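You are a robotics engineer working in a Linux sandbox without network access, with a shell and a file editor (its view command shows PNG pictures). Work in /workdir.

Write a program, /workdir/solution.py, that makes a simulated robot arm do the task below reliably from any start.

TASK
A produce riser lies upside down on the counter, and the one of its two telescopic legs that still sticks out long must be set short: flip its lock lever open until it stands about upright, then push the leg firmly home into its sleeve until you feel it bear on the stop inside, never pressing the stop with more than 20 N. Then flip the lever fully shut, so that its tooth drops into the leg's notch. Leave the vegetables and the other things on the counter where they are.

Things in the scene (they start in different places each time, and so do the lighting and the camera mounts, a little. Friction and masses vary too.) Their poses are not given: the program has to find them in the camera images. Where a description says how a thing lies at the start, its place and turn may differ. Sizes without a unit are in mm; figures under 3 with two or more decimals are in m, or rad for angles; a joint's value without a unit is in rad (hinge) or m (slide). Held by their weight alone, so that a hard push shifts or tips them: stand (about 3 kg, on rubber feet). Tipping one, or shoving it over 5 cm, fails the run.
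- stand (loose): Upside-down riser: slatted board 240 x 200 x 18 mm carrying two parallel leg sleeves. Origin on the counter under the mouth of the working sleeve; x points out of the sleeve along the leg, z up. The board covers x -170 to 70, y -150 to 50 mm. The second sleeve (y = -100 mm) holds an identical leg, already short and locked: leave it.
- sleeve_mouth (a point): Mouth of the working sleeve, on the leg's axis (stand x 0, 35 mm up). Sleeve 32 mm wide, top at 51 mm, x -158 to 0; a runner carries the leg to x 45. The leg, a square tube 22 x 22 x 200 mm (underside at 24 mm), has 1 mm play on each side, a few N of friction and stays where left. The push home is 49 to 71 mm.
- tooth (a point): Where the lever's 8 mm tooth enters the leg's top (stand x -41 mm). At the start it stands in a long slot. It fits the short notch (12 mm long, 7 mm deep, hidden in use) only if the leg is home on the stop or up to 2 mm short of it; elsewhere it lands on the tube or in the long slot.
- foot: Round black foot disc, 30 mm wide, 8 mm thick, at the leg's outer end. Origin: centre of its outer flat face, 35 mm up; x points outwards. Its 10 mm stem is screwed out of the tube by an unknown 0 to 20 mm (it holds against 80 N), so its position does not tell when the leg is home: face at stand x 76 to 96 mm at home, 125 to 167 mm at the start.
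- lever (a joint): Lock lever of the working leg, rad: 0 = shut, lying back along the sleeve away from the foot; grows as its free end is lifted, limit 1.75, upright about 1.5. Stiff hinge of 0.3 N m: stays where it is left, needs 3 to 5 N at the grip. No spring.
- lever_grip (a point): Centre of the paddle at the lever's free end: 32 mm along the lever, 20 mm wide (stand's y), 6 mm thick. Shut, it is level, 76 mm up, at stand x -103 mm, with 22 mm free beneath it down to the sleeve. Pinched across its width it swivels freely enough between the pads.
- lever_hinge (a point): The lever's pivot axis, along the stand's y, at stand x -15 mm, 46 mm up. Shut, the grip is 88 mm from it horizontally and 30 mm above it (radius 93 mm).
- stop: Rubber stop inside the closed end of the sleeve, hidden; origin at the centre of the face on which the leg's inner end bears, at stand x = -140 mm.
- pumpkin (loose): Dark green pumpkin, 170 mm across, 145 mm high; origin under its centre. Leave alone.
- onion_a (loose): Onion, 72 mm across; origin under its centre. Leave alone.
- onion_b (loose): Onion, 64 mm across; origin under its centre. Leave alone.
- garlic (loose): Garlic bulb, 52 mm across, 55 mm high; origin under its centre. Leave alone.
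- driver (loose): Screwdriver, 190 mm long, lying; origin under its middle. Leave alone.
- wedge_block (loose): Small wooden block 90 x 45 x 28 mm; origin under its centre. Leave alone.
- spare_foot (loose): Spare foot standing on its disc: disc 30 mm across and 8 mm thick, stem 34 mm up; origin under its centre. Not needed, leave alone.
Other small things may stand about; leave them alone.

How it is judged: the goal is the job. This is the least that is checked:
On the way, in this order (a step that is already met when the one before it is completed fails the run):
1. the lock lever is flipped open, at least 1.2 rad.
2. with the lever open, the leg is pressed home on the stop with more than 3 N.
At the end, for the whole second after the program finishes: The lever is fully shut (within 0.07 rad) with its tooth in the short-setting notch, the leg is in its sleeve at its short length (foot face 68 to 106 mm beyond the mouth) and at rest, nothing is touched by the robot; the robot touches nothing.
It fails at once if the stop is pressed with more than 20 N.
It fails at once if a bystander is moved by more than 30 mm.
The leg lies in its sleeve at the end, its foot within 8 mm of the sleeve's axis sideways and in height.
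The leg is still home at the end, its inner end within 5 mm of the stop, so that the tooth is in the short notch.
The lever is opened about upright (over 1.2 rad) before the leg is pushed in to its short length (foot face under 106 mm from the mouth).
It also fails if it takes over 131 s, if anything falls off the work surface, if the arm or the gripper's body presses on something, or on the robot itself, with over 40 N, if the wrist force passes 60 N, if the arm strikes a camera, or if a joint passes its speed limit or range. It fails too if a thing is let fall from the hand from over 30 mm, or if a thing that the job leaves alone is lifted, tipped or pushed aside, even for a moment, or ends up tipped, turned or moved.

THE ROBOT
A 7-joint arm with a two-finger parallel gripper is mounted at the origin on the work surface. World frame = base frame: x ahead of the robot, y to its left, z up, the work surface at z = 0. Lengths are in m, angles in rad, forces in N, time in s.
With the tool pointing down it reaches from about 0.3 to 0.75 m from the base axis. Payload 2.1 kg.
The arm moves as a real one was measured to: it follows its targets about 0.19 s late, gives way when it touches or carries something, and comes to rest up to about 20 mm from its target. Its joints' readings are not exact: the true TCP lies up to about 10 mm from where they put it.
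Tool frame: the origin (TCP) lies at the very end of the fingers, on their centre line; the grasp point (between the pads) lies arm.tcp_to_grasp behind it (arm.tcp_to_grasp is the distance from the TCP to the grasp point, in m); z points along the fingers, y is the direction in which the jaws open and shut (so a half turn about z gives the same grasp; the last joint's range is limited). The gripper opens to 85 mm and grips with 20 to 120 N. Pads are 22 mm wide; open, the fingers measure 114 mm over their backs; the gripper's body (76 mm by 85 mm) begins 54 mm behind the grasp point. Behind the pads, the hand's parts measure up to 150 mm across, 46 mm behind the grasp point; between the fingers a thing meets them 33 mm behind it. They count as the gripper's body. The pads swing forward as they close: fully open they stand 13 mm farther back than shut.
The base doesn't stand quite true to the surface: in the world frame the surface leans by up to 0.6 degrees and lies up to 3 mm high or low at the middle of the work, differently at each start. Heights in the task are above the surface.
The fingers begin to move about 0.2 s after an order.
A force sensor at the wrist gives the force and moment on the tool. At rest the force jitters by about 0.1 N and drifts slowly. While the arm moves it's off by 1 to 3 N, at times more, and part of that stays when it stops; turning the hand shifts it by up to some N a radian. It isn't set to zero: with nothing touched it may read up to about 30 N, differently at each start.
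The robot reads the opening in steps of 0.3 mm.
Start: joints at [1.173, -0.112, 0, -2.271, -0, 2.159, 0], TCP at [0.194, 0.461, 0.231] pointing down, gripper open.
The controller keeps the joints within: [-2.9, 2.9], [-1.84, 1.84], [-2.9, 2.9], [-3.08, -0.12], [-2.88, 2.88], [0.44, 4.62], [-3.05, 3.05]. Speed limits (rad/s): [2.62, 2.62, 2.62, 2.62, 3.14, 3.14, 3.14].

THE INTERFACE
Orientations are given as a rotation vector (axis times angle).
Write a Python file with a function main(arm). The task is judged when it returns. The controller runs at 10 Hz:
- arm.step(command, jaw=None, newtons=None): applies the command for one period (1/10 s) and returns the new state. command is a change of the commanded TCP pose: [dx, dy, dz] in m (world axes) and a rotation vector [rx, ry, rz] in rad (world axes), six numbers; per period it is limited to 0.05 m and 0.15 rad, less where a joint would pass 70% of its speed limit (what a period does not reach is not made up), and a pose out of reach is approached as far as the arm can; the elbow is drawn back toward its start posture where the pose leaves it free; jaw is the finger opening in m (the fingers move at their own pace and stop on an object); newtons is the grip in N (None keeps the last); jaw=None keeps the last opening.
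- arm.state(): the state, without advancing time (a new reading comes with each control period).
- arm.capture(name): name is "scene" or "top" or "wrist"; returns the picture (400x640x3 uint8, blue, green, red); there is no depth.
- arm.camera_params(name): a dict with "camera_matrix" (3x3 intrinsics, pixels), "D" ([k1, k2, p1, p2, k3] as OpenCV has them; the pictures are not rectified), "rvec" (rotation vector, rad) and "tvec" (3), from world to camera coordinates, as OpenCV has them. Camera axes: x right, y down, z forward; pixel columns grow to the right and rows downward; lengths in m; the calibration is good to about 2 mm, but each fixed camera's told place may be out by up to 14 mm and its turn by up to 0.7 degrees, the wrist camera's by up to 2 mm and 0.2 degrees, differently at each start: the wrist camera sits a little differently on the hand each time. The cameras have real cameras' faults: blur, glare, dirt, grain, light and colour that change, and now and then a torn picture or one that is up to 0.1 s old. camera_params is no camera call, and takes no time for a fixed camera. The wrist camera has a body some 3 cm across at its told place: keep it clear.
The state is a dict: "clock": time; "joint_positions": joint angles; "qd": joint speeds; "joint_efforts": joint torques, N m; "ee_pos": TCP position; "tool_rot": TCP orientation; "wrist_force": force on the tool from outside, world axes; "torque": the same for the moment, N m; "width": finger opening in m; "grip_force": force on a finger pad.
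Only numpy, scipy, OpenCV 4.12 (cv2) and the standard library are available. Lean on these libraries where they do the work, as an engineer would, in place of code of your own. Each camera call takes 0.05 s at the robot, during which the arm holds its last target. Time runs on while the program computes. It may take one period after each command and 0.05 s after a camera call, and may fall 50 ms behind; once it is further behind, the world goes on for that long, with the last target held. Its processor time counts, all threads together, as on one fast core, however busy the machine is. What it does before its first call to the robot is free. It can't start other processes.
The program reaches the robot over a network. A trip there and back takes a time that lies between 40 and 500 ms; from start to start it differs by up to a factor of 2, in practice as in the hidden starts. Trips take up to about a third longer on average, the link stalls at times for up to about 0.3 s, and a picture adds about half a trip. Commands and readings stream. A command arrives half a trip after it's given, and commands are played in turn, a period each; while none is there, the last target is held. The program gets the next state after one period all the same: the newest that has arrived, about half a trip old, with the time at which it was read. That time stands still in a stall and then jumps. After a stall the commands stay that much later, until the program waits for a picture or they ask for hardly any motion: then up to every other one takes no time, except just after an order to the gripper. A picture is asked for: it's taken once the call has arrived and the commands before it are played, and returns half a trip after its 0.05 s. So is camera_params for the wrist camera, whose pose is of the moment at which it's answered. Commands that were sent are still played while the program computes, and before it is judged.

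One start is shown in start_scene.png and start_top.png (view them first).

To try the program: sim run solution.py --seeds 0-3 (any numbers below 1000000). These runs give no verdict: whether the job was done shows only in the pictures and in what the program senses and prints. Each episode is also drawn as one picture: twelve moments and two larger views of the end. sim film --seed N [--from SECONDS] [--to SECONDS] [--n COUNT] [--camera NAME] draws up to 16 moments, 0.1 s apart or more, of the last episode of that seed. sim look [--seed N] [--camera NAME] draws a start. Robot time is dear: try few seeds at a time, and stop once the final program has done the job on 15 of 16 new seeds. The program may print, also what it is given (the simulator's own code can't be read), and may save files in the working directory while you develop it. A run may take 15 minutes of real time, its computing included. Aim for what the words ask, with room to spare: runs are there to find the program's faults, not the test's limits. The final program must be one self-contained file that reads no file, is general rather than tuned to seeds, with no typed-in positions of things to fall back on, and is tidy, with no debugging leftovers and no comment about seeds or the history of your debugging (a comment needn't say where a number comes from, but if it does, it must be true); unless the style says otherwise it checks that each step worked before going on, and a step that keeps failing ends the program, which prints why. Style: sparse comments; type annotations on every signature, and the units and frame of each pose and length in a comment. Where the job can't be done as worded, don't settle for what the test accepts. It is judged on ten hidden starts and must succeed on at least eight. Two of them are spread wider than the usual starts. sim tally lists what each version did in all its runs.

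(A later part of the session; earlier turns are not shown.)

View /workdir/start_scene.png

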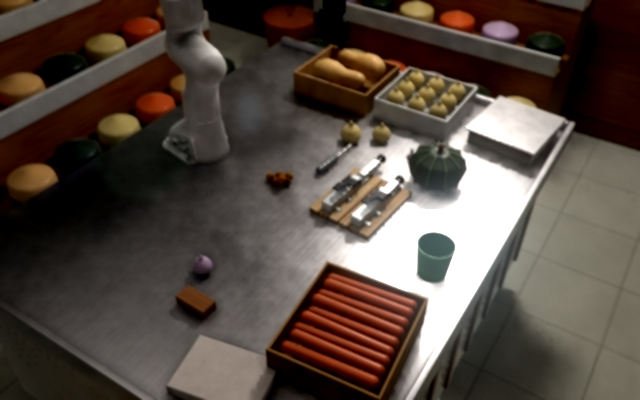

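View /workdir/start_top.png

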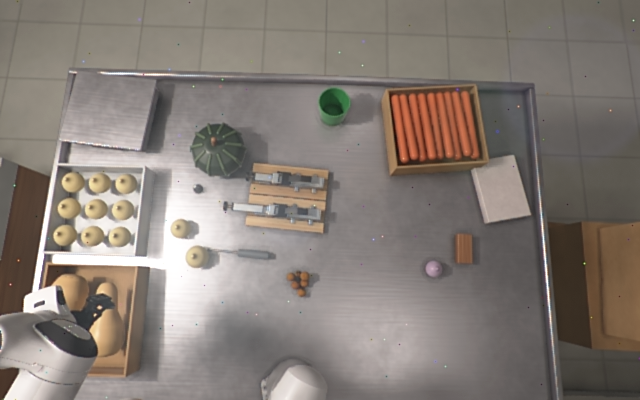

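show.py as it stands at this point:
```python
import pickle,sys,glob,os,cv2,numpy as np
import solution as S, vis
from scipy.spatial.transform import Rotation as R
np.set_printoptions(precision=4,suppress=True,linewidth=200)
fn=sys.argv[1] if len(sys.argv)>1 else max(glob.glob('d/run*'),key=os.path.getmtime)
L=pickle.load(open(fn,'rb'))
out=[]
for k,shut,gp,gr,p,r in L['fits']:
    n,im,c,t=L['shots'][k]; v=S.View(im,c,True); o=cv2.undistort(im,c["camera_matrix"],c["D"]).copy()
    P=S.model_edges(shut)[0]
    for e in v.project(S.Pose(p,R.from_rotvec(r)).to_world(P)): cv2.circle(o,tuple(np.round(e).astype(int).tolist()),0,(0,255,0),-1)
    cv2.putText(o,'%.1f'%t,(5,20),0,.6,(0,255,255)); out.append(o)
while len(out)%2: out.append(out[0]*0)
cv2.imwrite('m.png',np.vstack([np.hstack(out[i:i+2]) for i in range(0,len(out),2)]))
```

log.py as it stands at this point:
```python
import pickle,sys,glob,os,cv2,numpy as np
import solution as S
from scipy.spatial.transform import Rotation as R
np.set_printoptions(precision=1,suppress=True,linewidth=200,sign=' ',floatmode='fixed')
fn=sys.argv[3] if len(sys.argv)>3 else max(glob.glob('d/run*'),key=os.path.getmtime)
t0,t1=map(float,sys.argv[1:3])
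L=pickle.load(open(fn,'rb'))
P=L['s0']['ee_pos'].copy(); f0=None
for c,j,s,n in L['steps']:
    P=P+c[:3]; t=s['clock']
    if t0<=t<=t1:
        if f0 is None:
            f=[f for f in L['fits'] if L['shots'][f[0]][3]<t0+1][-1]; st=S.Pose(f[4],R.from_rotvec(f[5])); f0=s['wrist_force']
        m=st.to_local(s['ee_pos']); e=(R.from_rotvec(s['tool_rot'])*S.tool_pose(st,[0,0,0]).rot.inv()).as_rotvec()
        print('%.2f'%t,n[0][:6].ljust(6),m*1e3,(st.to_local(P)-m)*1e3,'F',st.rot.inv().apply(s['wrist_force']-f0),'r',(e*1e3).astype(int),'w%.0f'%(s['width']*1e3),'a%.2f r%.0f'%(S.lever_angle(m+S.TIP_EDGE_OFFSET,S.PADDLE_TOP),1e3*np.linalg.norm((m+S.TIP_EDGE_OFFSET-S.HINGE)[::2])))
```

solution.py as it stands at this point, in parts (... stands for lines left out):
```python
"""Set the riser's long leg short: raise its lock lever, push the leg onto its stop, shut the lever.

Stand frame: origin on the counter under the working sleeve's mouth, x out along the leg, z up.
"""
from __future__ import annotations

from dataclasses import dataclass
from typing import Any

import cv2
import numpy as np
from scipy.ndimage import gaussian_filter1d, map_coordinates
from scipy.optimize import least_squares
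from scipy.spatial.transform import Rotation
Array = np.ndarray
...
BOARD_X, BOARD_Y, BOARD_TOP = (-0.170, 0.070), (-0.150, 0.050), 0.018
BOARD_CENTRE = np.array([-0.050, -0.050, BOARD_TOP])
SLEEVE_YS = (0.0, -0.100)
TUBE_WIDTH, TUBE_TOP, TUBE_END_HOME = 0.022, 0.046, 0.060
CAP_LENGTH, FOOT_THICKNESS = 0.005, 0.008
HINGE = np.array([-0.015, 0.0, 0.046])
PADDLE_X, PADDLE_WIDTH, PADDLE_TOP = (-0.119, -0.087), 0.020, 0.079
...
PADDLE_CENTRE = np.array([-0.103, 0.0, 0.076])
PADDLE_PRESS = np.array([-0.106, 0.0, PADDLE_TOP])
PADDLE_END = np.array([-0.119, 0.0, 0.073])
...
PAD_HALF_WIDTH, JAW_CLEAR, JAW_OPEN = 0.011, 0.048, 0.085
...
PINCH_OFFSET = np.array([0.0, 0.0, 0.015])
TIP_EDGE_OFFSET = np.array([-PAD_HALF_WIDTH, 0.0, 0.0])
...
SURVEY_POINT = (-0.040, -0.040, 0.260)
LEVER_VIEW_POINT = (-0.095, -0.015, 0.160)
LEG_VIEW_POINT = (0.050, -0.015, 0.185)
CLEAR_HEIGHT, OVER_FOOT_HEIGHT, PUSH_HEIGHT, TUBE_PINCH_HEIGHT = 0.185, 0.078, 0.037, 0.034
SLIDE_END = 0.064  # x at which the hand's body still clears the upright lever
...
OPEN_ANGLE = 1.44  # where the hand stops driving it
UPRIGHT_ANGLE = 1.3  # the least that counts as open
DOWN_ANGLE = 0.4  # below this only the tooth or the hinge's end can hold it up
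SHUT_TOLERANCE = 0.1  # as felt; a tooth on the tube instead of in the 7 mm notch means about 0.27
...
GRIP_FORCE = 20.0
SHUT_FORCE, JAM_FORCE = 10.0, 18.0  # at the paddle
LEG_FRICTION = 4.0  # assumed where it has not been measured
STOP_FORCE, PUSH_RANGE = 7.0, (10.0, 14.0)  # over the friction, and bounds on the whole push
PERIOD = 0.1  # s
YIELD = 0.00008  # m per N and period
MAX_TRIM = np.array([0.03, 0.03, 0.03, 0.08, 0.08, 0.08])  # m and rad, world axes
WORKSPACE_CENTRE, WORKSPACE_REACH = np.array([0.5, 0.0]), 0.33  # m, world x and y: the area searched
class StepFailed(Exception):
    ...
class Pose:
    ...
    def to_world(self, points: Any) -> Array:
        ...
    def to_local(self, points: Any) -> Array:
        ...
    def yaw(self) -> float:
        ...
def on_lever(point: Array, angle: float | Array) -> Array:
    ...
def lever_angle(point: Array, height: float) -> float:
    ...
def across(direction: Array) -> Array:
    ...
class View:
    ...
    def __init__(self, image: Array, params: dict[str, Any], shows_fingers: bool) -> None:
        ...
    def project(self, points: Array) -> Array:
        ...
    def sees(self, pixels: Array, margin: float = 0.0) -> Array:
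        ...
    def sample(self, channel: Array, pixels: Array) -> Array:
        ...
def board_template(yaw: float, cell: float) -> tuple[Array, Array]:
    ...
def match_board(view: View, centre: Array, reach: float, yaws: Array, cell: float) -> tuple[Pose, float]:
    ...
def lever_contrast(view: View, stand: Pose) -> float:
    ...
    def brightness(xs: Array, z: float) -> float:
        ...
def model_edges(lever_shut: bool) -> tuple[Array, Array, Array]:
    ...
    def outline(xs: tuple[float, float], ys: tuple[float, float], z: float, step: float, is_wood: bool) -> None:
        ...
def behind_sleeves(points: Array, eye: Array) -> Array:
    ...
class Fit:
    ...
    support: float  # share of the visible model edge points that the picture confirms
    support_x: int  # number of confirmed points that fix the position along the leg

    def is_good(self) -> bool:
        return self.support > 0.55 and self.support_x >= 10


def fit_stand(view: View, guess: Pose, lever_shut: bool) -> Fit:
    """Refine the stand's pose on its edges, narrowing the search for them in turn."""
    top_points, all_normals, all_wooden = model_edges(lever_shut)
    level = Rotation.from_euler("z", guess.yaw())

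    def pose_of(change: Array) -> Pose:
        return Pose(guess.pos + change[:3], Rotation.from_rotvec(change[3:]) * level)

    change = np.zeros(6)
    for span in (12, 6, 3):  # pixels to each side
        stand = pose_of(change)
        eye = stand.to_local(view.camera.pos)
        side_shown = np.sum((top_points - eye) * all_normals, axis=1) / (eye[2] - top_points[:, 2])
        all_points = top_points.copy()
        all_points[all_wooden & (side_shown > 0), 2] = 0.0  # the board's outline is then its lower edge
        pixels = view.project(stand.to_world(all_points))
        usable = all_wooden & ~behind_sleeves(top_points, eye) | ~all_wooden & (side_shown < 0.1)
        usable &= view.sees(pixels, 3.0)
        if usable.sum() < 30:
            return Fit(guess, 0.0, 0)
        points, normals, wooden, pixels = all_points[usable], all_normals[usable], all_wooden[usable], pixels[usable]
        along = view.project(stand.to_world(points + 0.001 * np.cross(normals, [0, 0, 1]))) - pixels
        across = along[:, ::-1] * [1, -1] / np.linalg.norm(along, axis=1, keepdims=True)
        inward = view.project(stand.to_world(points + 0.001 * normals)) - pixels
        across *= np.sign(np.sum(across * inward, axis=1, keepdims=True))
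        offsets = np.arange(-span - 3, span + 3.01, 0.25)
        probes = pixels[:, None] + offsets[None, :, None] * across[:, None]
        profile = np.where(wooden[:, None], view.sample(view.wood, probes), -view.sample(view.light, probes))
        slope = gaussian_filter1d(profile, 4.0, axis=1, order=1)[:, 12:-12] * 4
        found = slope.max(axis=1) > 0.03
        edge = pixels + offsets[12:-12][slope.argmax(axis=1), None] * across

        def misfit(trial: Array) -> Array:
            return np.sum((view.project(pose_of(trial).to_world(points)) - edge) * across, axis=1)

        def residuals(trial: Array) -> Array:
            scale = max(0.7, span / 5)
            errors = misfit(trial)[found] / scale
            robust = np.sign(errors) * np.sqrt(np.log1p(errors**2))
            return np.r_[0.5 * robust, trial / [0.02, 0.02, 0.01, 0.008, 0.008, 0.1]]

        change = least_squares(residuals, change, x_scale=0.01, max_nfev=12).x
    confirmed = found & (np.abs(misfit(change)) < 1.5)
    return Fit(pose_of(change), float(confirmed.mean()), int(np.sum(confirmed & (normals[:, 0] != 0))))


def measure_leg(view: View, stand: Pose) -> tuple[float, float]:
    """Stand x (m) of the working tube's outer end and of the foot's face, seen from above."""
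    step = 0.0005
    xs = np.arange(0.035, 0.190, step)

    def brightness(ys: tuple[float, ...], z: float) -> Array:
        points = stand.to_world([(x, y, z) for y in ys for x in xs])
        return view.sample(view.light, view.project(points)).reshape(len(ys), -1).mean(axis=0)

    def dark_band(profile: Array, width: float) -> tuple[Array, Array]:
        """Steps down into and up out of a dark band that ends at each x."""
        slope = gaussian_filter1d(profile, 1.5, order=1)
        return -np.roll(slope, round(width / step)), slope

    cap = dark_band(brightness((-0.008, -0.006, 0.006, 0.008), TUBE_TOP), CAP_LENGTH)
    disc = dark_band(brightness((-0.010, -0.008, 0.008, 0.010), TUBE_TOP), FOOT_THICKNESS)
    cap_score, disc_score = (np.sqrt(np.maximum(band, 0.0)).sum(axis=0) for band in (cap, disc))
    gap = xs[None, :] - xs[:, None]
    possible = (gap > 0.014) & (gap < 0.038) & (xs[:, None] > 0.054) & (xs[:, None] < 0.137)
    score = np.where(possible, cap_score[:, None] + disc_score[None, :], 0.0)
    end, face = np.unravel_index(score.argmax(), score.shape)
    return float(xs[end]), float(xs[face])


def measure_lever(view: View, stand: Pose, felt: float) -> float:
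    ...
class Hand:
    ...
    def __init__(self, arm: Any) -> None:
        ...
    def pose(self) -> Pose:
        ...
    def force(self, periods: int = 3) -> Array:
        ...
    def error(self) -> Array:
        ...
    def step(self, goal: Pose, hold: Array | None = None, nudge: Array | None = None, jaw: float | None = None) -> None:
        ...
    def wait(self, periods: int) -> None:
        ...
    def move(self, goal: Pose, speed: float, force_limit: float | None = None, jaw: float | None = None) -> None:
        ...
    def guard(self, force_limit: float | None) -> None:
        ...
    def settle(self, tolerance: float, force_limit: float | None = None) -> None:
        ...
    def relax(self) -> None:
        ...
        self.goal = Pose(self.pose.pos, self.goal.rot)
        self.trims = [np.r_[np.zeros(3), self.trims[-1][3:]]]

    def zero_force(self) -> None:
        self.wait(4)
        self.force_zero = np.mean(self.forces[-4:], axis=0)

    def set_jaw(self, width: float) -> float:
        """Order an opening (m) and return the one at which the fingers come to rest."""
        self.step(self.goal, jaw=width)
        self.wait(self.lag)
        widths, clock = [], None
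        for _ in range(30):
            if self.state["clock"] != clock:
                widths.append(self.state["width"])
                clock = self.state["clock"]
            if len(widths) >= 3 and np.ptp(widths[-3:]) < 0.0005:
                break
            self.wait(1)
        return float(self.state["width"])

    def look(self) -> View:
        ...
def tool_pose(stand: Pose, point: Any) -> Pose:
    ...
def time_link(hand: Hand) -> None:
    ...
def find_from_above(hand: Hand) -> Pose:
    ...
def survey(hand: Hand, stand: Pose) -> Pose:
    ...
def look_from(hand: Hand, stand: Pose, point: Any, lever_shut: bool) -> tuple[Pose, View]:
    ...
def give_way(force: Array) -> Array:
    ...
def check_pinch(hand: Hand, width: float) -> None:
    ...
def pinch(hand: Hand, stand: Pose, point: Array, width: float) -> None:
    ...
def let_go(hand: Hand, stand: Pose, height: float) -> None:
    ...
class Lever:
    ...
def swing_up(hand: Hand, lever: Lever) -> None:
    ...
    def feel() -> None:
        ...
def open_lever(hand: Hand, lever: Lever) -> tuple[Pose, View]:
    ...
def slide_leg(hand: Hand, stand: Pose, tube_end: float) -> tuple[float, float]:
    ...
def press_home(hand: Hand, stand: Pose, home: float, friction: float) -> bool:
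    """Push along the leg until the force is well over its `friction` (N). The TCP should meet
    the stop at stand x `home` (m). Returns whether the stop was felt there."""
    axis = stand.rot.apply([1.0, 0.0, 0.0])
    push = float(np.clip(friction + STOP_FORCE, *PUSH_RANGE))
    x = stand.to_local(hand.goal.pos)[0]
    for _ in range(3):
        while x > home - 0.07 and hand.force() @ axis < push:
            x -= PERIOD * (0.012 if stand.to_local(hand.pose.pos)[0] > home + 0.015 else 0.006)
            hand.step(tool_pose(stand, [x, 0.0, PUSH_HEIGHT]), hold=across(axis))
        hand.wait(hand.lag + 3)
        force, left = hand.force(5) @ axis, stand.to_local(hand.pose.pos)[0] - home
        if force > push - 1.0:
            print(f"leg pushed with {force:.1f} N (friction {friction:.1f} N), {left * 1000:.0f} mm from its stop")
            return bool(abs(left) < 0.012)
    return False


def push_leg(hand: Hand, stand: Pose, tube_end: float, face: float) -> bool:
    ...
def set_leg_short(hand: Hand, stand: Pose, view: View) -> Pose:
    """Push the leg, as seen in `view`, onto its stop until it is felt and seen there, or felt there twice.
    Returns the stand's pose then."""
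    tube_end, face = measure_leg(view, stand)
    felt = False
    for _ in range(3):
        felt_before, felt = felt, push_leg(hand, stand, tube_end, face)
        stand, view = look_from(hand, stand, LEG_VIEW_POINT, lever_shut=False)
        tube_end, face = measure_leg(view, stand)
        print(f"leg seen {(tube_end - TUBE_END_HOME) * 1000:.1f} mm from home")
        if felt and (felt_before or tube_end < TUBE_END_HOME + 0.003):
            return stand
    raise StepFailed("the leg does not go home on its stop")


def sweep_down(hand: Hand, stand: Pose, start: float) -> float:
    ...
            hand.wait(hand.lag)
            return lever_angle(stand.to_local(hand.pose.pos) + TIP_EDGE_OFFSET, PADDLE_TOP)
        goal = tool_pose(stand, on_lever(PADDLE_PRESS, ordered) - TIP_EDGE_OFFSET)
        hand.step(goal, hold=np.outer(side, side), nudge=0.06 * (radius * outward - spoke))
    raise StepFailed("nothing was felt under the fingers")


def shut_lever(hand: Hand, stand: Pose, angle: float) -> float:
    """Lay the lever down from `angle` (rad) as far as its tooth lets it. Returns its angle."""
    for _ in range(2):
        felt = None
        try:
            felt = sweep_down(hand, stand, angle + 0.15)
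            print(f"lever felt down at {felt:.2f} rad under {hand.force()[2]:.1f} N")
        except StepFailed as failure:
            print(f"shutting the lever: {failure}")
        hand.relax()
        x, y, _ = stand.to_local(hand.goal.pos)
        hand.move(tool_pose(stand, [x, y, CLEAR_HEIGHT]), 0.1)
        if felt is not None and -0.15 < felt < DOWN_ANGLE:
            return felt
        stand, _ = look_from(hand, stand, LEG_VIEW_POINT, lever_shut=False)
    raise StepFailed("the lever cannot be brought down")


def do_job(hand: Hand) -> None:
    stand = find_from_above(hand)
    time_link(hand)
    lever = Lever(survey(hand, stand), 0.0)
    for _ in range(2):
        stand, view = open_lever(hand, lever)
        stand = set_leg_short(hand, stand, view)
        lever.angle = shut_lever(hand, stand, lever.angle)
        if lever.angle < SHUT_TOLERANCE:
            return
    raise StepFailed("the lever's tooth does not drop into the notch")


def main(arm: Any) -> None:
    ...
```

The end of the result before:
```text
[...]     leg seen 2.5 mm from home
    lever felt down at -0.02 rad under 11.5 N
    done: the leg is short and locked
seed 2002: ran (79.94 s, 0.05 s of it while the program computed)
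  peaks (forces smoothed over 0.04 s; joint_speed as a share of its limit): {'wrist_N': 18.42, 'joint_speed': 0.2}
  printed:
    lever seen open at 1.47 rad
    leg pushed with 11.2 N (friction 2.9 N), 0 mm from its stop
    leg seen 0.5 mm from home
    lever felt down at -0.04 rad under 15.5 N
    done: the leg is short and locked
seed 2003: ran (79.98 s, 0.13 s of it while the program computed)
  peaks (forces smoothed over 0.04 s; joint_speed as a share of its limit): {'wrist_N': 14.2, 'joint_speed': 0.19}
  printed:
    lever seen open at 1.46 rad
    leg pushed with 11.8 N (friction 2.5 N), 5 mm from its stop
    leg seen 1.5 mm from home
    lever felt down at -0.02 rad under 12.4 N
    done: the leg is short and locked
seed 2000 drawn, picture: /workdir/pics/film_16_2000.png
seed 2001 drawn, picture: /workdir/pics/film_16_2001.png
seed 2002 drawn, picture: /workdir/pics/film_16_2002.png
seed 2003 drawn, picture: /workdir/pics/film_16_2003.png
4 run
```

```bash
cd /workdir; cat solution.py tail.py > dev.py; sim run dev.py --seeds 2001; python3 show.py; python3 log.py 44 60 | awk 'NR%5==0'
```

View /workdir/m.png

```text
seed 2001: ran (81.09 s, 0.12 s of it while the program computed)
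  peaks (forces smoothed over 0.04 s; joint_speed as a share of its limit): {'wrist_N': 12.85, 'joint_speed': 0.19}
  printed:
    fit 0.87 75 [ 0.5347 -0.0923  0.0038] [ 1.9654 -0.0114 -0.0136]
    fit 0.99 58 [ 0.5313 -0.0916  0.002 ] [ 1.9702 -0.0139 -0.0203]
    fit 0.83 24 [ 0.5369 -0.0913  0.0062] [ 1.9739 -0.0011 -0.0014]
    lever seen open at 1.50 rad
    leg pushed with 11.3 N (friction 1.1 N), 7 mm from its stop
    fit 0.93 31 [ 0.5364 -0.0905  0.0059] [ 1.9686 -0.0009 -0.0009]
    leg seen 2.0 mm from home
    lever felt down at -0.02 rad under 11.7 N
    done: the leg is short and locked
    d/run_221101319.pkl
seed 2001 drawn, picture: /workdir/pics/film_17_2001.png
1 run
44.46 move   [64.8 -8.4 73.4] [ 9.4  4.3  4.6] F [-0.1  0.7 -0.9] r [ -7 -25 -30] w48 a2.30 r74
44.97 move   [72.5 -9.5 71.9] [ 51.2   9.3   6.1] F [-0.9  0.3 -0.7] r [ -5 -20 -16] w20 a2.39 r81
45.47 move   [123.4  -6.0  70.7] [ 2.6  6.0  7.3] F [ 0.5  0.3 -1.0] r [-1 -2  1] w0 a2.69 r130
45.98 settle [126.3  -3.9  71.8] [-0.4  6.6 10.2] F [-0.1  0.0 -1.1] r [-1 -2  1] w0 a2.69 r133
46.48 settle [126.4  -3.5  74.9] [-0.7  8.1  9.5] F [-0.2  0.5 -1.2] r [-1 -7  1] w0 a2.67 r134
46.97 wait   [126.0  -2.3  77.1] [-0.5  7.8  7.6] F [ 0.1  0.3 -1.1] r [ -1 -10   0] w0 a2.66 r134
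47.45 move   [125.4  -1.7  77.4] [ 0.5  8.5 -0.4] F [ 0.1  0.2 -1.2] r [ -1 -10  -1] w0 a2.65 r133
47.97 move   [ 126.4    3.1   74.2] [ -0.3   3.3 -18.9] F [-0.2  0.2 -1.0] r [-2 -1 -2] w0 a2.68 r133
48.47 move   [ 128.5    8.9   57.5] [ -4.0  -8.3 -13.8] F [ 0.0  0.8 -0.8] r [-2 17 -3] w0 a2.80 r133
48.98 move   [ 127.8    6.4   44.2] [-4.5 -9.9 -0.5] F [-0.1  0.6 -0.9] r [-1  8 -3] w0 a-3.38 r132
49.47 settle [ 127.3    4.0   44.8] [ -4.8 -10.3  -6.8] F [-0.3  0.4 -0.7] r [ 0  1 -2] w0 a-3.39 r131
49.95 settle [ 126.6    1.7   39.2] [-4.7 -9.2 -3.3] F [-0.1  0.7 -0.8] r [ 0  0 -2] w0 a-3.34 r131
50.46 wait   [ 126.0    0.0   37.0] [-4.1 -7.7 -1.2] F [-0.1  0.6 -0.8] r [ 0  0 -2] w0 a-3.33 r130
50.93 press_ [125.8  -0.2  37.0] [-9.9 -7.3 -1.1] F [-0.0  0.7 -0.7] r [ 0  0 -2] w0 a-3.33 r130
51.47 press_ [121.1  -0.7  37.1] [-11.2  -6.6  -1.3] F [-0.1  0.4 -0.9] r [ -2  -1 -10] w0 a-3.34 r125
51.96 press_ [116.7  -1.4  36.8] [-12.8  -5.1  -1.0] F [-0.2  0.5 -1.0] r [ -3  -3 -14] w0 a-3.34 r121
52.44 press_ [113.2  -1.4  36.9] [-15.2  -4.2  -0.9] F [ 0.7  1.2 -0.5] r [-4 -4 -3] w0 a-3.35 r118
52.97 press_ [105.9  -0.8  36.9] [-13.9  -4.2  -0.9] F [ 1.1  1.5 -0.5] r [-5 -5  2] w0 a-3.36 r110
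53.48 press_ [99.2 -0.7 36.7] [-10.3  -4.0  -0.6] F [ 0.5  1.2 -0.5] r [-5 -7  3] w0 a-3.38 r104
53.97 press_ [98.6 -0.7 36.6] [-12.7  -3.5  -0.3] F [ 3.2  1.5  0.5] r [-2 -7  2] w0 a-3.38 r103
54.47 press_ [98.5 -0.6 36.7] [-15.6  -3.2  -0.1] F [ 4.6  1.1  0.2] r [ 0 -2  1] w0 a-3.38 r103
54.95 press_ [98.4 -0.6 36.7] [-18.4  -2.9  -0.0] F [ 5.9  0.7  0.4] r [ 1  2  1] w0 a-3.38 r103
55.45 press_ [98.3 -0.6 36.8] [-21.3  -2.6   0.1] F [ 7.3  0.4  0.4] r [ 2  2  1] w0 a-3.38 r103
55.97 press_ [98.2 -0.6 36.8] [-24.2  -2.2   0.3] F [ 8.6  0.4  0.6] r [ 2  3  1] w0 a-3.38 r103
56.45 press_ [98.1 -0.6 36.8] [-27.1  -1.9   0.3] F [ 9.8  0.3  0.6] r [ 2  3  1] w0 a-3.38 r102
56.96 wait   [98.0 -0.5 36.8] [-27.7  -1.9   0.4] F [ 11.1   0.1   0.6] r [ 2  3  1] w0 a-3.38 r102
57.47 wait   [98.0 -0.5 36.8] [-27.7  -1.9   0.4] F [ 10.9   0.1   0.6] r [ 3  3  1] w0 a-3.38 r102
57.96 move   [98.0 -0.5 36.8] [ 3.6 -1.9  0.4] F [ 10.2   0.4   0.6] r [ 3  3  1] w0 a-3.38 r102
58.44 move   [100.5  -1.4  36.7] [ 8.5 -1.0  0.5] F [-0.4  0.4 -1.2] r [ 4  3  6] w0 a-3.37 r105
58.96 move   [106.8  -2.5  35.9] [ 2.1  0.1  9.8] F [-0.4  0.2 -1.2] r [  6   6  17] w0 a-3.35 r111
59.46 move   [106.2  -3.7  38.4] [  2.8   1.3  81.7] F [-0.3 -0.3 -1.8] r [  6   1  17] w0 a-3.38 r110
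59.97 move   [105.4  -5.8 112.0] [  3.5   3.4  71.0] F [-0.2  0.2 -0.8] r [ 6 -6 18] w0 a2.34 r128
```

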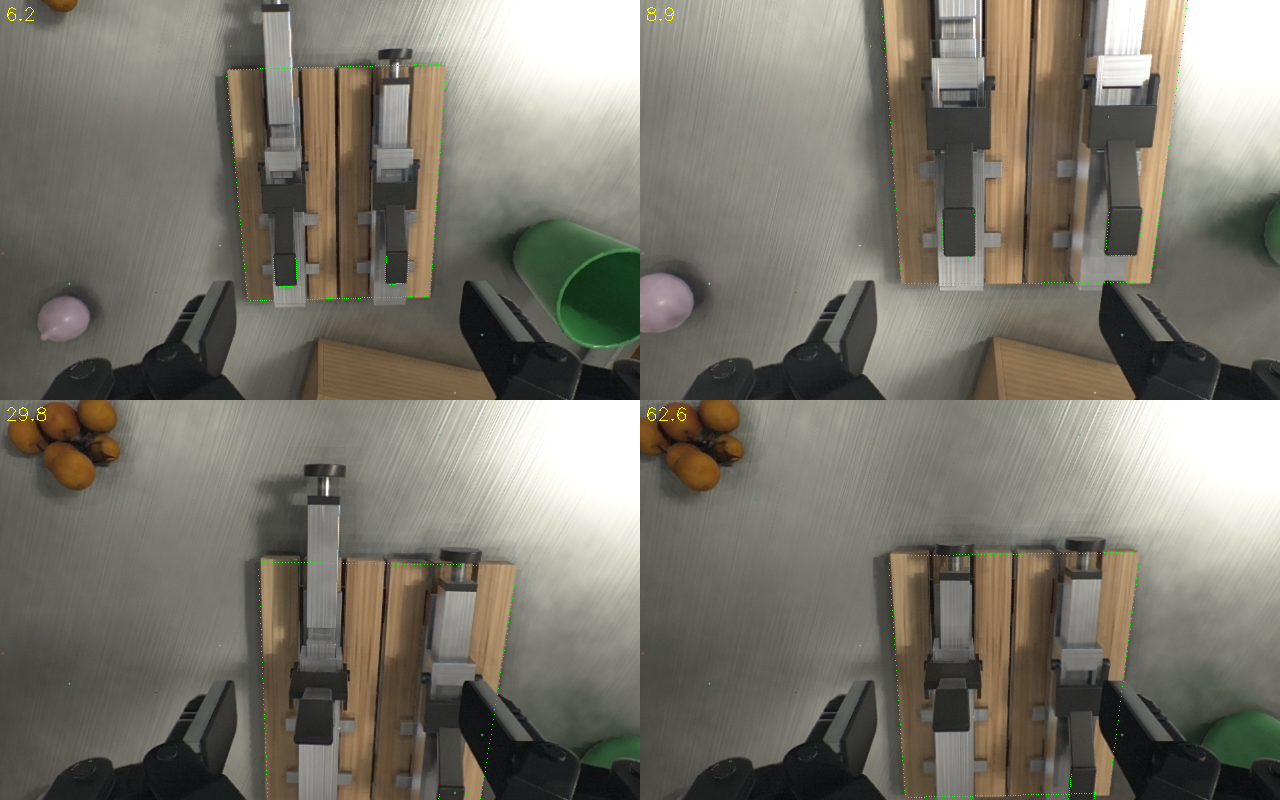

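```bash
cd /workdir; python3 - <<'E'
import re
s=open('solution.py').read()
a=s.index('def fit_stand'); b=s.index('def measure_leg')
s=s[:a]+re.sub(r'\bacross\b','square',s[a:b])+s[b:]
s=s.replace('''narrowing the search for them in turn."""''','''narrowing the search for them in turn.
    The working leg's paddle is used only if `lever_shut`."""''')
s=s.replace("return np.r_[0.5 * robust, trial / [0.02, 0.02, 0.01, 0.008, 0.008, 0.1]]","return np.r_[0.5 * robust, trial / [0.02, 0.02, 0.01, 0.008, 0.008, 0.1]]  # prior: m and rad")
s=s.replace('''    def set_jaw(self, width: float) -> float:
        """Order an opening (m) and return the one at which the fingers come to rest."""''','''    def set_jaw(self, width: float) -> None:
        """Order an opening (m) and wait for the fingers to come to rest."""''').replace('''                break
            self.wait(1)
        return float(self.state["width"])
''','''                return
            self.wait(1)
''')
s=s.replace("tube_end < TUBE_END_HOME + 0.003","tube_end < TUBE_END_HOME + 0.0045")
s=s.replace('''    for _ in range(2):
        stand, view = open_lever(hand, lever)
        stand = set_leg_short(hand, stand, view)
        lever.angle = shut_lever(hand, stand, lever.angle)
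        if lever.angle < SHUT_TOLERANCE:
            return
    raise StepFailed("the lever's tooth does not drop into the notch")
''','''    stand, view = open_lever(hand, lever)
    stand = set_leg_short(hand, stand, view)
    shut_lever(hand, stand, lever.angle)
''')
a=s.index('def shut_lever'); b=s.index('def do_job')
s=s[:a]+'''def shut_lever(hand: Hand, stand: Pose, angle: float) -> None:
    """Lay the lever down from `angle` (rad), feel that it is fully shut, and rise clear."""
    for attempt in range(2):
        if attempt:
            stand, _ = look_from(hand, stand, LEG_VIEW_POINT, lever_shut=False)
        shut = False
        try:
            felt = sweep_down(hand, stand, angle + 0.15)
            print(f"lever felt down at {felt:.2f} rad under {hand.force()[2]:.1f} N")
            shut = -0.15 < felt < SHUT_TOLERANCE  # any lower, and the fingers have missed the paddle
        except StepFailed as failure:
            print(f"shutting the lever: {failure}")
        hand.relax()
        x, y, _ = stand.to_local(hand.goal.pos)
        hand.move(tool_pose(stand, [x, y, CLEAR_HEIGHT]), 0.1)
        if shut:
            return
    raise StepFailed("the lever does not shut with its tooth in the notch")


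'''+s[b:]
s=s.replace('''Stand frame: origin on the counter under the working sleeve's mouth, x out along the leg, z up.
''','''Stand frame: origin on the counter under the working sleeve's mouth, x out along the leg, z up.
Every `stand` is that frame's pose in the world. Lengths are in m, speeds in m/s, angles in rad.
''')
s=s.replace("N), {left * 1000:.0f} mm from its stop","N), {left * 1000:.0f} mm off the aim")
open('solution.py','w').write(s)
E
python3 -m pyflakes solution.py 2>/dev/null; awk 'length>120' solution.py
cat > force.py <<'E'

_pl=push_leg; _n=[0,0]
def push_leg(*a):
    r=_pl(*a); _n[0]+=1; return r and _n[0]>1
_cp=check_pinch
def check_pinch(hand,w):
    _n[1]+=1
    if _n[1]==30: raise StepFailed("forced slip")
    _cp(hand,w)
E
cat solution.py force.py tail.py > dev.py; sim run dev.py --seeds 122
```

```text
seed 122: ran (112.27 s, 0.06 s of it while the program computed)
  peaks (forces smoothed over 0.04 s; joint_speed as a share of its limit): {'wrist_N': 16.57, 'joint_speed': 0.19}
  printed:
    fit 0.88 94 [0.6394 0.031  0.005 ] [ 1.3534 -0.0073 -0.013 ]
    fit 0.91 58 [0.6371 0.0325 0.0058] [ 1.3625 -0.0077 -0.0182]
    opening the lever: forced slip
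    fit 0.98 34 [0.6419 0.0316 0.01  ] [ 1.3584 -0.0017 -0.0005]
    lever seen open at 1.58 rad
    leg pushed with 11.5 N (friction 3.3 N), 2 mm off the aim
    fit 0.86 30 [0.642  0.0311 0.0095] [ 1.3564 -0.0004 -0.0017]
    leg seen 0.5 mm from home
    leg pushed with 12.0 N (friction 4.0 N), 1 mm off the aim
    fit 0.97 67 [0.6419 0.0314 0.0086] [ 1.356  -0.0068  0.006 ]
    leg seen 1.0 mm from home
    lever felt down at -0.02 rad under 13.9 N
    done: the leg is short and locked
    d/run_221281719.pkl
seed 122 drawn, picture: /workdir/pics/film_18_122.png
1 run
```

```bash
cd /workdir; sim run solution.py --seeds 3000-3007 | tee r1.txt
cat > ends.py <<'E'
import sys,re,cv2,numpy as np
fs=re.findall(r'picture: (\S+)',open(sys.argv[1]).read()); out=[]
for f in fs:
    im=cv2.imread(f); a=im[675:1000,200:560]; b=cv2.resize(np.vstack([im[40:190,60:300],im[490:640,960:1200]]),(260,325)); o=np.hstack([a,b]); cv2.putText(o,f.split('_')[-1],(5,20),0,.6,(0,255,255)); out.append(o)
while len(out)%3: out.append(out[0]*0)
cv2.imwrite('m.png',np.vstack([np.hstack(out[i:i+3]) for i in range(0,len(out),3)]))
E
python3 ends.py r1.txt
```

View /workdir/m.png

```text
seed 3000: ran (86.73 s)
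  peaks (forces smoothed over 0.04 s; joint_speed as a share of its limit): {'wrist_N': 15.96, 'joint_speed': 0.22}
  printed:
    lever seen open at 1.47 rad
    leg pushed with 14.4 N (friction 5.3 N), 2 mm off the aim
    leg seen 0.5 mm from home
    lever felt down at -0.04 rad under 14.4 N
    done: the leg is short and locked
seed 3001: ran (78.8 s, 0.05 s of it while the program computed)
  peaks (forces smoothed over 0.04 s; joint_speed as a share of its limit): {'wrist_N': 12.17, 'joint_speed': 0.18}
  printed:
    lever seen open at 1.46 rad
    leg pushed with 11.4 N (friction 5.2 N), -39 mm off the aim
    stopped: the riser's edges are not found where it should be
seed 3002: ran (80.07 s)
  peaks (forces smoothed over 0.04 s; joint_speed as a share of its limit): {'wrist_N': 12.14, 'joint_speed': 0.19}
  printed:
    lever seen open at 1.49 rad
    stopped: the riser's edges are not found where it should be
seed 3003: ran (83.46 s, 0.09 s of it while the program computed)
  peaks (forces smoothed over 0.04 s; joint_speed as a share of its limit): {'wrist_N': 14.06, 'joint_speed': 0.18}
  printed:
    lever seen open at 1.44 rad
    leg pushed with 12.0 N (friction 3.5 N), 4 mm off the aim
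    leg seen 0.5 mm from home
    lever felt down at -0.02 rad under 12.9 N
    done: the leg is short and locked
seed 3004: ran (79.13 s, 0.05 s of it while the program computed)
  peaks (forces smoothed over 0.04 s; joint_speed as a share of its limit): {'wrist_N': 13.71, 'joint_speed': 0.18}
  printed:
    lever seen open at 1.44 rad
    leg pushed with 10.9 N (friction 4.1 N), -2 mm off the aim
    leg seen 1.0 mm from home
    lever felt down at -0.03 rad under 12.7 N
    done: the leg is short and locked
seed 3005: ran (89.24 s, 0.07 s of it while the program computed)
  peaks (forces smoothed over 0.04 s; joint_speed as a share of its limit): {'wrist_N': 14.78, 'joint_speed': 0.2}
  printed:
    lever seen open at 1.47 rad
    leg pushed with 11.9 N (friction 3.2 N), 3 mm off the aim
    leg seen 1.0 mm from home
    lever felt down at -0.05 rad under 12.9 N
    done: the leg is short and locked
seed 3006: ran (79.04 s, 0.05 s of it while the program computed)
  peaks (forces smoothed over 0.04 s; joint_speed as a share of its limit): {'wrist_N': 13.8, 'joint_speed': 0.17}
  printed:
    lever seen open at 1.46 rad
    leg pushed with 11.8 N (friction 3.7 N), 2 mm off the aim
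    leg seen 1.0 mm from home
    lever felt down at -0.02 rad under 13.8 N
    done: the leg is short and locked
seed 3007: ran (79.23 s)
  peaks (forces smoothed over 0.04 s; joint_speed as a share of its limit): {'wrist_N': 13.19, 'joint_speed': 0.18}
  printed:
    lever seen open at 1.45 rad
    leg pushed with 11.1 N (friction 4.1 N), 1 mm off the aim
    leg seen 3.0 mm from home
    lever felt down at -0.00 rad under 11.7 N
    done: the leg is short and locked
seed 3000 drawn, picture: /workdir/pics/film_26_3000.png
seed 3001 drawn, picture: /workdir/pics/film_26_3001.png
seed 3002 drawn, picture: /workdir/pics/film_26_3002.png
seed 3003 drawn, picture: /workdir/pics/film_26_3003.png
seed 3004 drawn, picture: /workdir/pics/film_26_3004.png
seed 3005 drawn, picture: /workdir/pics/film_26_3005.png
seed 3006 drawn, picture: /workdir/pics/film_26_3006.png
seed 3007 drawn, picture: /workdir/pics/film_26_3007.png
8 run
```

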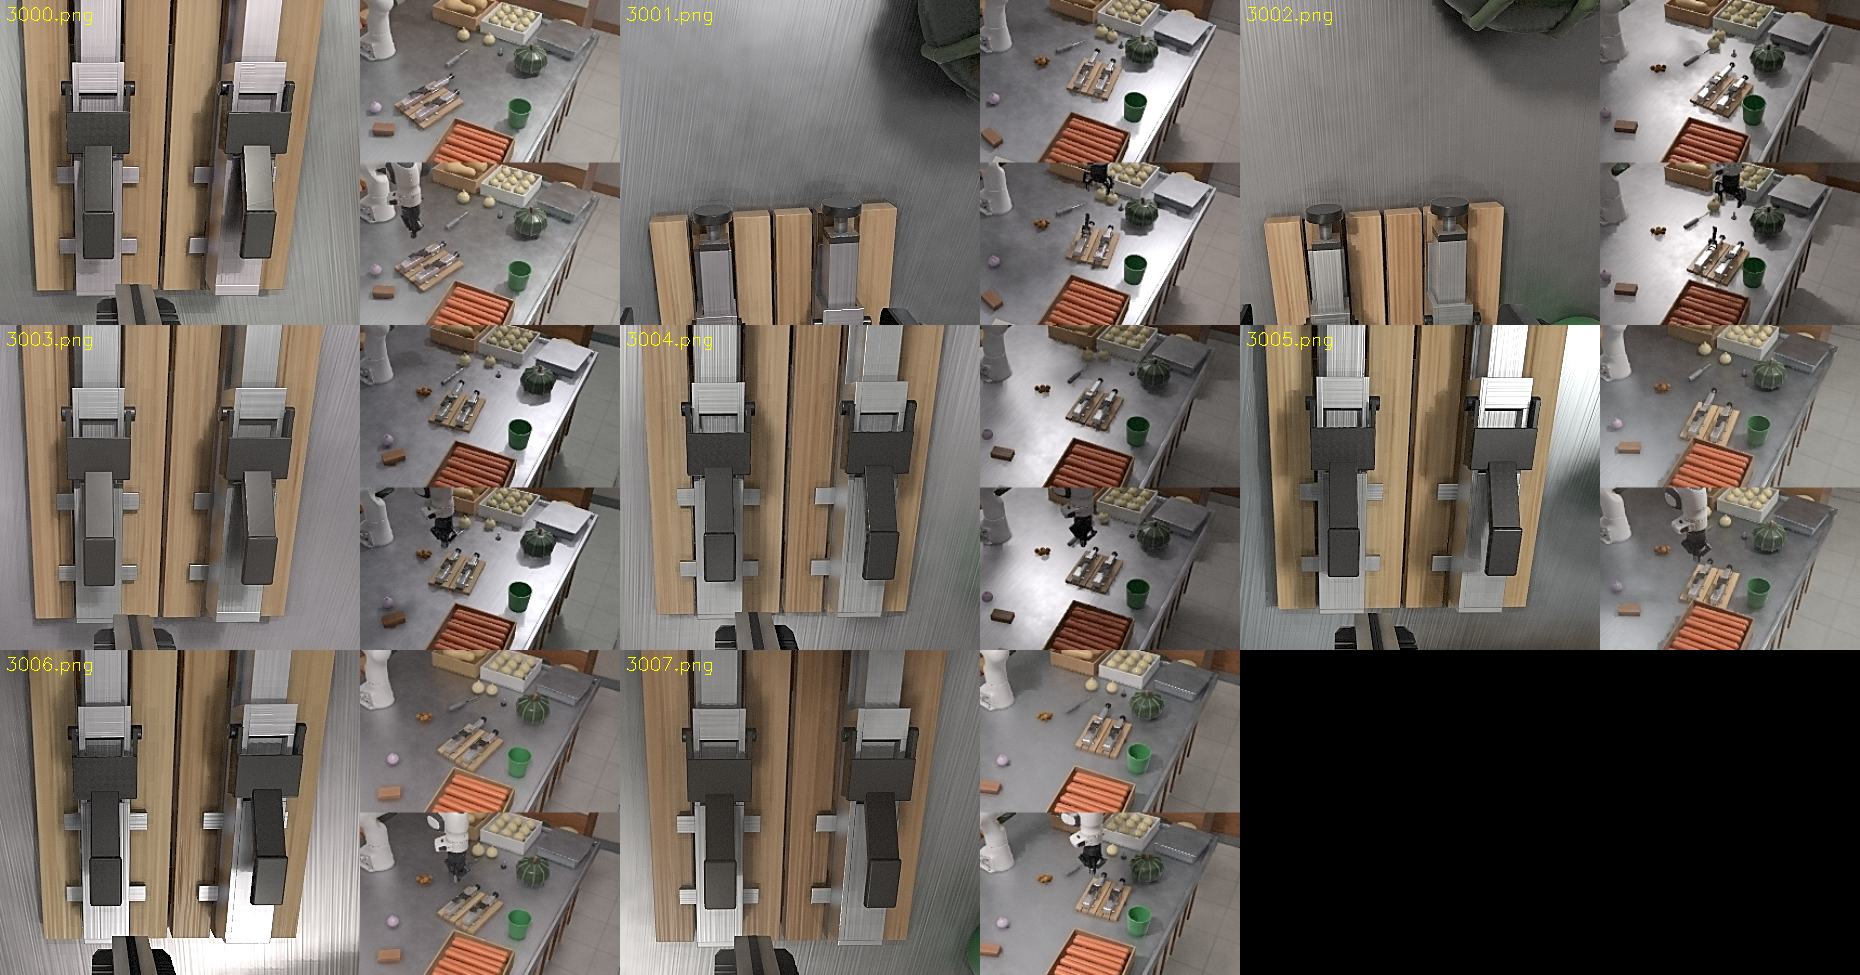

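```bash
cd /workdir; cat solution.py tail.py > dev.py; sim run dev.py --seeds 3001-3002 | tee r.txt; for f in $(grep -o 'd/run.*pkl' r.txt); do echo $f; python3 log.py 38 72 $f | grep -E 'slide|press' | awk 'NR%4==0' | cut -c1-85; done
```

```text
seed 3001: ran (78.8 s, 0.05 s of it while the program computed)
  peaks (forces smoothed over 0.04 s; joint_speed as a share of its limit): {'wrist_N': 12.17, 'joint_speed': 0.18}
  printed:
    fit 0.93 96 [0.5351 0.0578 0.0094] [ 1.7654 -0.0139 -0.0139]
    fit 0.92 57 [0.5318 0.06   0.0101] [ 1.7699 -0.0112 -0.0142]
    fit 0.97 33 [0.5365 0.0612 0.0145] [ 1.7703 -0.0017  0.0008]
    lever seen open at 1.46 rad
    leg pushed with 11.4 N (friction 5.2 N), -39 mm off the aim
    fit 0.40 7 [0.5387 0.0566 0.0153] [1.8272 0.     0.0009]
    fit 0.41 8 [0.5388 0.0563 0.0152] [1.8286 0.0001 0.0016]
    fit 0.41 8 [0.5389 0.056  0.0149] [1.8283 0.     0.0014]
    stopped: the riser's edges are not found where it should be
    d/run_221637558.pkl
seed 3002: ran (79.85 s, 0.22 s of it while the program computed)
  peaks (forces smoothed over 0.04 s; joint_speed as a share of its limit): {'wrist_N': 12.19, 'joint_speed': 0.19}
  printed:
    fit 0.79 72 [0.6186 0.0283 0.0107] [ 1.5205 -0.015  -0.0104]
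    fit 0.90 57 [0.6156 0.0292 0.0092] [ 1.5244 -0.0104 -0.0212]
    fit 0.90 30 [0.6204 0.0297 0.0145] [ 1.5203  0.0012 -0.0028]
    lever seen open at 1.48 rad
    fit 0.32 13 [0.6198 0.0276 0.0145] [ 1.5343 -0.0041  0.0027]
    fit 0.30 13 [0.6197 0.0274 0.0143] [ 1.5351 -0.0039  0.0027]
    fit 0.30 14 [0.6202 0.0293 0.0154] [ 1.5272 -0.0044  0.0035]
    stopped: the riser's edges are not found where it should be
    d/run_221641810.pkl
seed 3001 drawn, picture: /workdir/pics/film_28_3001.png
seed 3002 drawn, picture: /workdir/pics/film_28_3002.png
2 run
d/run_221637558.pkl
40.13 slide_ [95.8 -0.8 33.9] [-8.4 -7.5  0.1] F [ 0.1  0.6  1.5] r [ 0 -3 -1] w21 a-
40.58 slide_ [93.9 -1.0 33.9] [-14.5  -7.0   0.5] F [ 1.2  0.3  1.1] r [ 0 -3 -4] w21
40.99 slide_ [88.9 -1.4 33.9] [-17.5  -6.5   0.9] F [ 2.2  1.9  1.6] r [ -2  -4 -12] 
41.38 slide_ [87.0 -1.5 33.9] [-23.6  -5.6   1.4] F [ 3.7  3.9  2.4] r [ -3  -4 -15] 
41.78 slide_ [83.5 -1.4 33.6] [-28.1  -4.4   2.4] F [ 5.4  5.9  5.1] r [ -3  -4 -17] 
42.17 slide_ [77.9 -1.0 33.5] [-30.5  -2.9   4.3] F [ 6.3  6.8  6.5] r [ -4  -2 -16] 
51.88 press_ [126.0  -1.0  37.5] [-5.9 -6.7 -0.9] F [ 0.1  0.1  0.5] r [-1  0 -1] w0 
52.26 press_ [123.9  -1.4  37.4] [-8.5 -5.9 -1.0] F [-0.2 -0.2 -0.1] r [-2  0 -4] w0 
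52.64 press_ [120.3  -2.0  37.3] [-9.7 -4.2 -1.0] F [ 0.4  0.1  0.3] r [ -4  -1 -10] 
53.06 press_ [116.8  -2.5  37.3] [-11.0  -2.8  -1.1] F [ 0.4 -0.1  0.3] r [ -5  -1 -1
53.48 press_ [114.1  -2.9  37.2] [-13.2  -1.1  -1.2] F [ 1.2  0.4  0.8] r [ -6  -2 -1
53.87 press_ [109.8  -2.8  36.7] [-13.7  -0.0  -0.6] F [ 1.4 -0.1  0.8] r [-6 -2 -3] 
54.27 press_ [103.8  -2.6  35.8] [-10.0   0.9   0.9] F [ 1.5 -0.0  0.8] r [-6 -2  1] 
54.69 press_ [99.5 -2.3 35.1] [-8.2  1.6  2.4] F [ 1.0  0.1  1.0] r [-6 -2  2] w0 a-3
55.08 press_ [97.3 -2.2 34.8] [-8.4  2.4  3.7] F [ 2.4  0.1  1.4] r [-6 -1  3] w0 a-3
55.49 press_ [97.2 -2.1 34.8] [-10.7   3.3   4.7] F [ 2.9  0.2  2.4] r [-4 -1  4] w0 
55.89 press_ [97.1 -2.1 34.9] [-13.0   4.2   5.5] F [ 4.1 -0.1  1.5] r [ 0  0  2] w0 
56.27 press_ [97.0 -2.0 34.9] [-15.3   5.0   6.4] F [ 5.3 -0.5  0.7] r [ 2  0  2] w0 
56.69 press_ [97.0 -1.0 34.9] [-17.7   4.6   7.2] F [ 6.4 -0.4  0.1] r [ 3  0  2] w0 
57.08 press_ [ 96.9   0.0  34.9] [-20.0   3.4   8.1] F [ 7.5 -0.4 -0.3] r [ 3  1  2] 
57.48 press_ [ 96.9   0.5  35.0] [-22.4   2.8   8.9] F [ 8.3 -0.2 -0.9] r [ 3  1  2] 
57.89 press_ [ 96.8   0.5  35.0] [-24.7   2.5   9.8] F [ 9.3 -0.1 -1.5] r [ 4  1  1] 
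58.27 press_ [ 96.8   0.4  35.2] [-27.0   2.4  10.4] F [10.3 -0.1 -1.7] r [ 4  1  1] 
58.68 press_ [ 96.7   0.0  35.9] [-29.3   2.8  10.1] F [11.6  0.1 -1.7] r [ 5  0  1] 
59.08 press_ [96.5 -0.3 36.6] [-31.6   3.2   9.7] F [12.3  0.1 -1.8] r [ 5  0  0] w0 
59.47 press_ [93.0 -0.2 36.4] [-30.5   3.2  10.0] F [10.9 -0.2 -1.7] r [ 5  0 -1] w0 
59.88 press_ [91.5 -0.1 36.6] [-31.4   3.1  10.1] F [11.1 -0.2 -1.7] r [ 5  0 -2] w0 
60.28 press_ [89.6 -0.0 36.6] [-31.9   3.1  10.2] F [11.0 -0.2 -1.9] r [ 5  0 -2] w0 
60.64 press_ [ 88.1   0.2  36.6] [-32.8   2.8  10.4] F [11.1 -0.2 -1.7] r [ 5  0 -2] 
61.08 press_ [ 86.3   0.5  36.6] [-33.3   2.2  10.6] F [11.4 -0.2 -1.6] r [ 5  0 -2] 
61.48 press_ [ 84.7   0.8  36.5] [-34.1   1.6  10.9] F [11.5  0.5 -1.5] r [ 5  1 -1] 
61.89 press_ [ 82.9   1.0  36.5] [-34.8   1.0  11.1] F [11.3  1.1 -1.5] r [ 5  1 -1] 
62.27 press_ [ 81.3   1.1  36.4] [-35.6   0.4  11.5] F [11.8  1.4 -1.4] r [ 5  1 -2] 
62.68 press_ [ 79.5   1.2  36.4] [-36.2  -0.1  11.8] F [11.6  1.7 -1.6] r [ 4  1 -2] 
63.08 press_ [ 77.7   1.1  36.3] [-36.7  -0.6  12.1] F [11.4  1.9 -1.2] r [ 4  1 -1] 
63.48 press_ [ 75.4   1.0  36.3] [-36.9  -0.9  12.4] F [11.3  2.1 -1.5] r [ 2  1  0] 
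63.88 press_ [ 73.0   0.9  36.3] [-36.9  -1.2  12.7] F [11.7  1.8 -1.4] r [ 1  0  0] 
64.29 press_ [ 70.3   0.8  36.3] [-36.6  -1.4  12.9] F [11.2  1.8 -1.8] r [ 0  0  0] 
64.67 press_ [ 68.1   0.7  36.3] [-36.7  -1.5  13.2] F [11.1  1.9 -2.1] r [ 0  0  0] 
65.08 press_ [ 65.7   0.6  36.3] [-36.8  -1.7  13.5] F [11.3  2.0 -1.9] r [ 0  0  0] 
65.48 press_ [ 63.3   0.5  36.4] [-36.7  -1.8  13.8] F [11.0  2.1 -1.8] r [ 0  0  0] 
65.88 press_ [ 60.9   0.4  36.4] [-36.7  -1.9  14.0] F [11.2  1.9 -1.8] r [ 0  0  0] 
d/run_221641810.pkl
41.79 slide_ [97.9 -0.6 34.2] [-7.6 -8.6  0.8] F [-0.5  1.5  1.3] r [ 0 -1 -1] w21 a-
42.20 slide_ [97.2 -0.8 34.1] [-14.9  -8.1   1.3] F [ 1.2  2.2  1.8] r [ 0 -1 -1] w21
42.55 slide_ [96.2 -1.0 34.1] [-21.9  -7.0   1.9] F [ 3.0  4.7  2.4] r [-1 -1 -3] w21
42.99 slide_ [94.2 -1.1 33.8] [-27.9  -5.5   3.2] F [ 4.6  6.6  5.3] r [-2 -1 -5] w21
43.39 slide_ [89.0 -0.8 33.8] [-30.7  -3.9   4.7] F [ 4.8  5.4  4.2] r [ -3   0 -13] 
43.77 slide_ [79.7 -0.1 34.1] [-29.4  -2.9   5.9] F [ 4.0  4.7  3.1] r [ -5   2 -16] 
52.88 press_ [125.2  -1.7  38.4] [-4.0 -6.4 -0.9] F [-0.2  0.1 -0.2] r [-2  0 -1] w0 
53.29 press_ [124.2  -2.2  38.1] [-7.8 -5.4 -1.0] F [-0.4  0.2 -0.0] r [-3  0 -3] w0 
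53.69 press_ [120.5  -3.5  37.5] [-9.0 -2.5 -0.7] F [-0.5  0.3  0.1] r [-5 -1 -8] w0 
54.10 press_ [116.1  -4.1  36.6] [-9.3 -0.0  0.2] F [-0.3  0.0  0.2] r [ -5  -1 -14] 
54.48 press_ [112.1  -3.8  34.7] [-10.2   1.2   3.4] F [ 0.8  0.6  1.1] r [ -5  -1 -1
54.89 press_ [109.4  -4.1  33.7] [-12.2   3.3   5.4] F [ 1.4  0.5  1.3] r [ -5  -2 -1
55.30 press_ [103.7  -4.2  32.8] [-8.9  5.2  8.4] F [ 0.9  0.2  1.1] r [-5 -1 -3] w-0
55.69 press_ [99.1 -3.0 32.8] [-6.7  5.5 10.1] F [ 0.9 -0.1 -0.1] r [-5  0  0] w0 a-3
56.08 press_ [96.4 -1.1 33.2] [-6.5  3.9 11.4] F [ 1.6 -0.2 -1.3] r [-5  0  1] w0 a-3
56.49 press_ [96.5 -0.0 33.3] [-8.9  3.0 12.8] F [ 2.2 -0.4 -2.3] r [-2  0  2] w0 a-3
56.90 press_ [96.4 -0.1 33.8] [-11.2   3.0  13.9] F [ 3.4 -0.4 -2.9] r [ 1  0  1] w0 
57.26 press_ [96.3 -0.0 35.1] [-13.6   3.1  13.3] F [ 4.1 -0.4 -3.2] r [ 4 -1  1] w0 
57.67 press_ [96.2 -0.0 35.1] [-15.8   3.0  14.1] F [ 5.2 -0.8 -3.7] r [ 5 -1  1] w0 
58.10 press_ [96.1 -0.0 35.1] [-18.1   3.0  14.9] F [ 6.2 -0.9 -4.2] r [ 5 -1  1] w0 
58.45 press_ [96.1 -0.1 35.2] [-20.5   3.1  15.5] F [ 6.9 -1.1 -4.6] r [ 5 -1  1] w0 
58.85 press_ [96.0 -0.1 35.2] [-22.8   3.1  16.3] F [ 7.8 -1.1 -5.2] r [ 6 -1  1] w0 
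59.28 press_ [95.9 -0.1 35.2] [-25.1   3.2  17.0] F [ 8.8 -1.2 -5.8] r [ 6 -1  0] w0 
59.70 press_ [ 95.3   0.1  35.3] [-27.0   3.0  17.7] F [ 9.0 -0.8 -5.7] r [ 6 -1  0] 
60.10 press_ [ 92.5   1.1  35.3] [-26.6   1.5  18.4] F [ 8.4 -0.6 -6.3] r [ 5  0  0] 
60.49 press_ [ 91.2   1.5  35.3] [-27.6   0.5  19.2] F [ 8.3 -0.0 -6.0] r [ 5  1 -1] 
60.90 press_ [ 89.5   1.7  35.3] [-28.4  -0.4  19.9] F [ 8.5  0.2 -6.2] r [ 5  1 -1] 
61.30 press_ [ 87.6   1.4  35.3] [-28.8  -0.8  20.6] F [ 8.5  0.4 -6.6] r [ 5  2 -1] 
61.70 press_ [ 85.8   1.2  35.4] [-29.4  -1.0  21.2] F [ 8.5  0.7 -7.0] r [ 5  2 -1] 
62.10 press_ [ 83.9   1.1  35.4] [-29.9  -1.4  21.9] F [ 8.6  0.7 -7.1] r [ 5  2 -1] 
62.47 press_ [ 82.1   1.1  35.4] [-30.5  -1.9  22.5] F [ 8.6  0.8 -7.5] r [ 5  3 -1] 
62.90 press_ [ 79.9   1.1  35.4] [-30.7  -2.4  23.2] F [ 8.3  0.8 -7.7] r [ 5  3 -1] 
63.29 press_ [ 78.3   0.7  36.3] [-31.5  -2.5  22.9] F [ 8.5  1.0 -7.5] r [ 5  2 -1] 
63.69 press_ [ 76.4   0.8  36.6] [-32.0  -2.8  22.5] F [ 8.4  0.8 -7.8] r [ 5  2 -1] 
64.10 press_ [ 74.5   1.0  36.5] [-32.6  -3.5  22.9] F [ 8.3  1.0 -7.8] r [ 5  3 -1] 
64.48 press_ [ 72.7   1.0  36.6] [-33.1  -3.9  22.9] F [ 8.6  0.9 -7.8] r [ 5  3 -1] 
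64.89 press_ [ 70.1   1.1  36.5] [-33.0  -4.4  23.3] F [ 8.3  1.3 -7.9] r [ 2  3  0] 
65.28 press_ [ 68.2   1.1  37.2] [-33.5  -4.8  22.6] F [ 8.5  1.5 -7.3] r [ 1  3  0] 
65.70 press_ [ 65.5   1.1  37.3] [-33.1  -5.3  22.3] F [ 8.5  1.5 -7.9] r [ 0  3  0] 
66.09 press_ [ 63.2   1.0  37.3] [-33.2  -5.7  22.2] F [ 8.5  1.7 -7.7] r [ 0  4  0] 
66.49 press_ [ 60.7   1.0  37.2] [-33.1  -6.1  22.1] F [ 8.5  1.5 -7.7] r [ 0  4  0] 
66.88 press_ [ 58.2   1.0  37.2] [-33.0  -6.5  22.1] F [ 8.6  1.5 -7.7] r [ 0  5  0]
```

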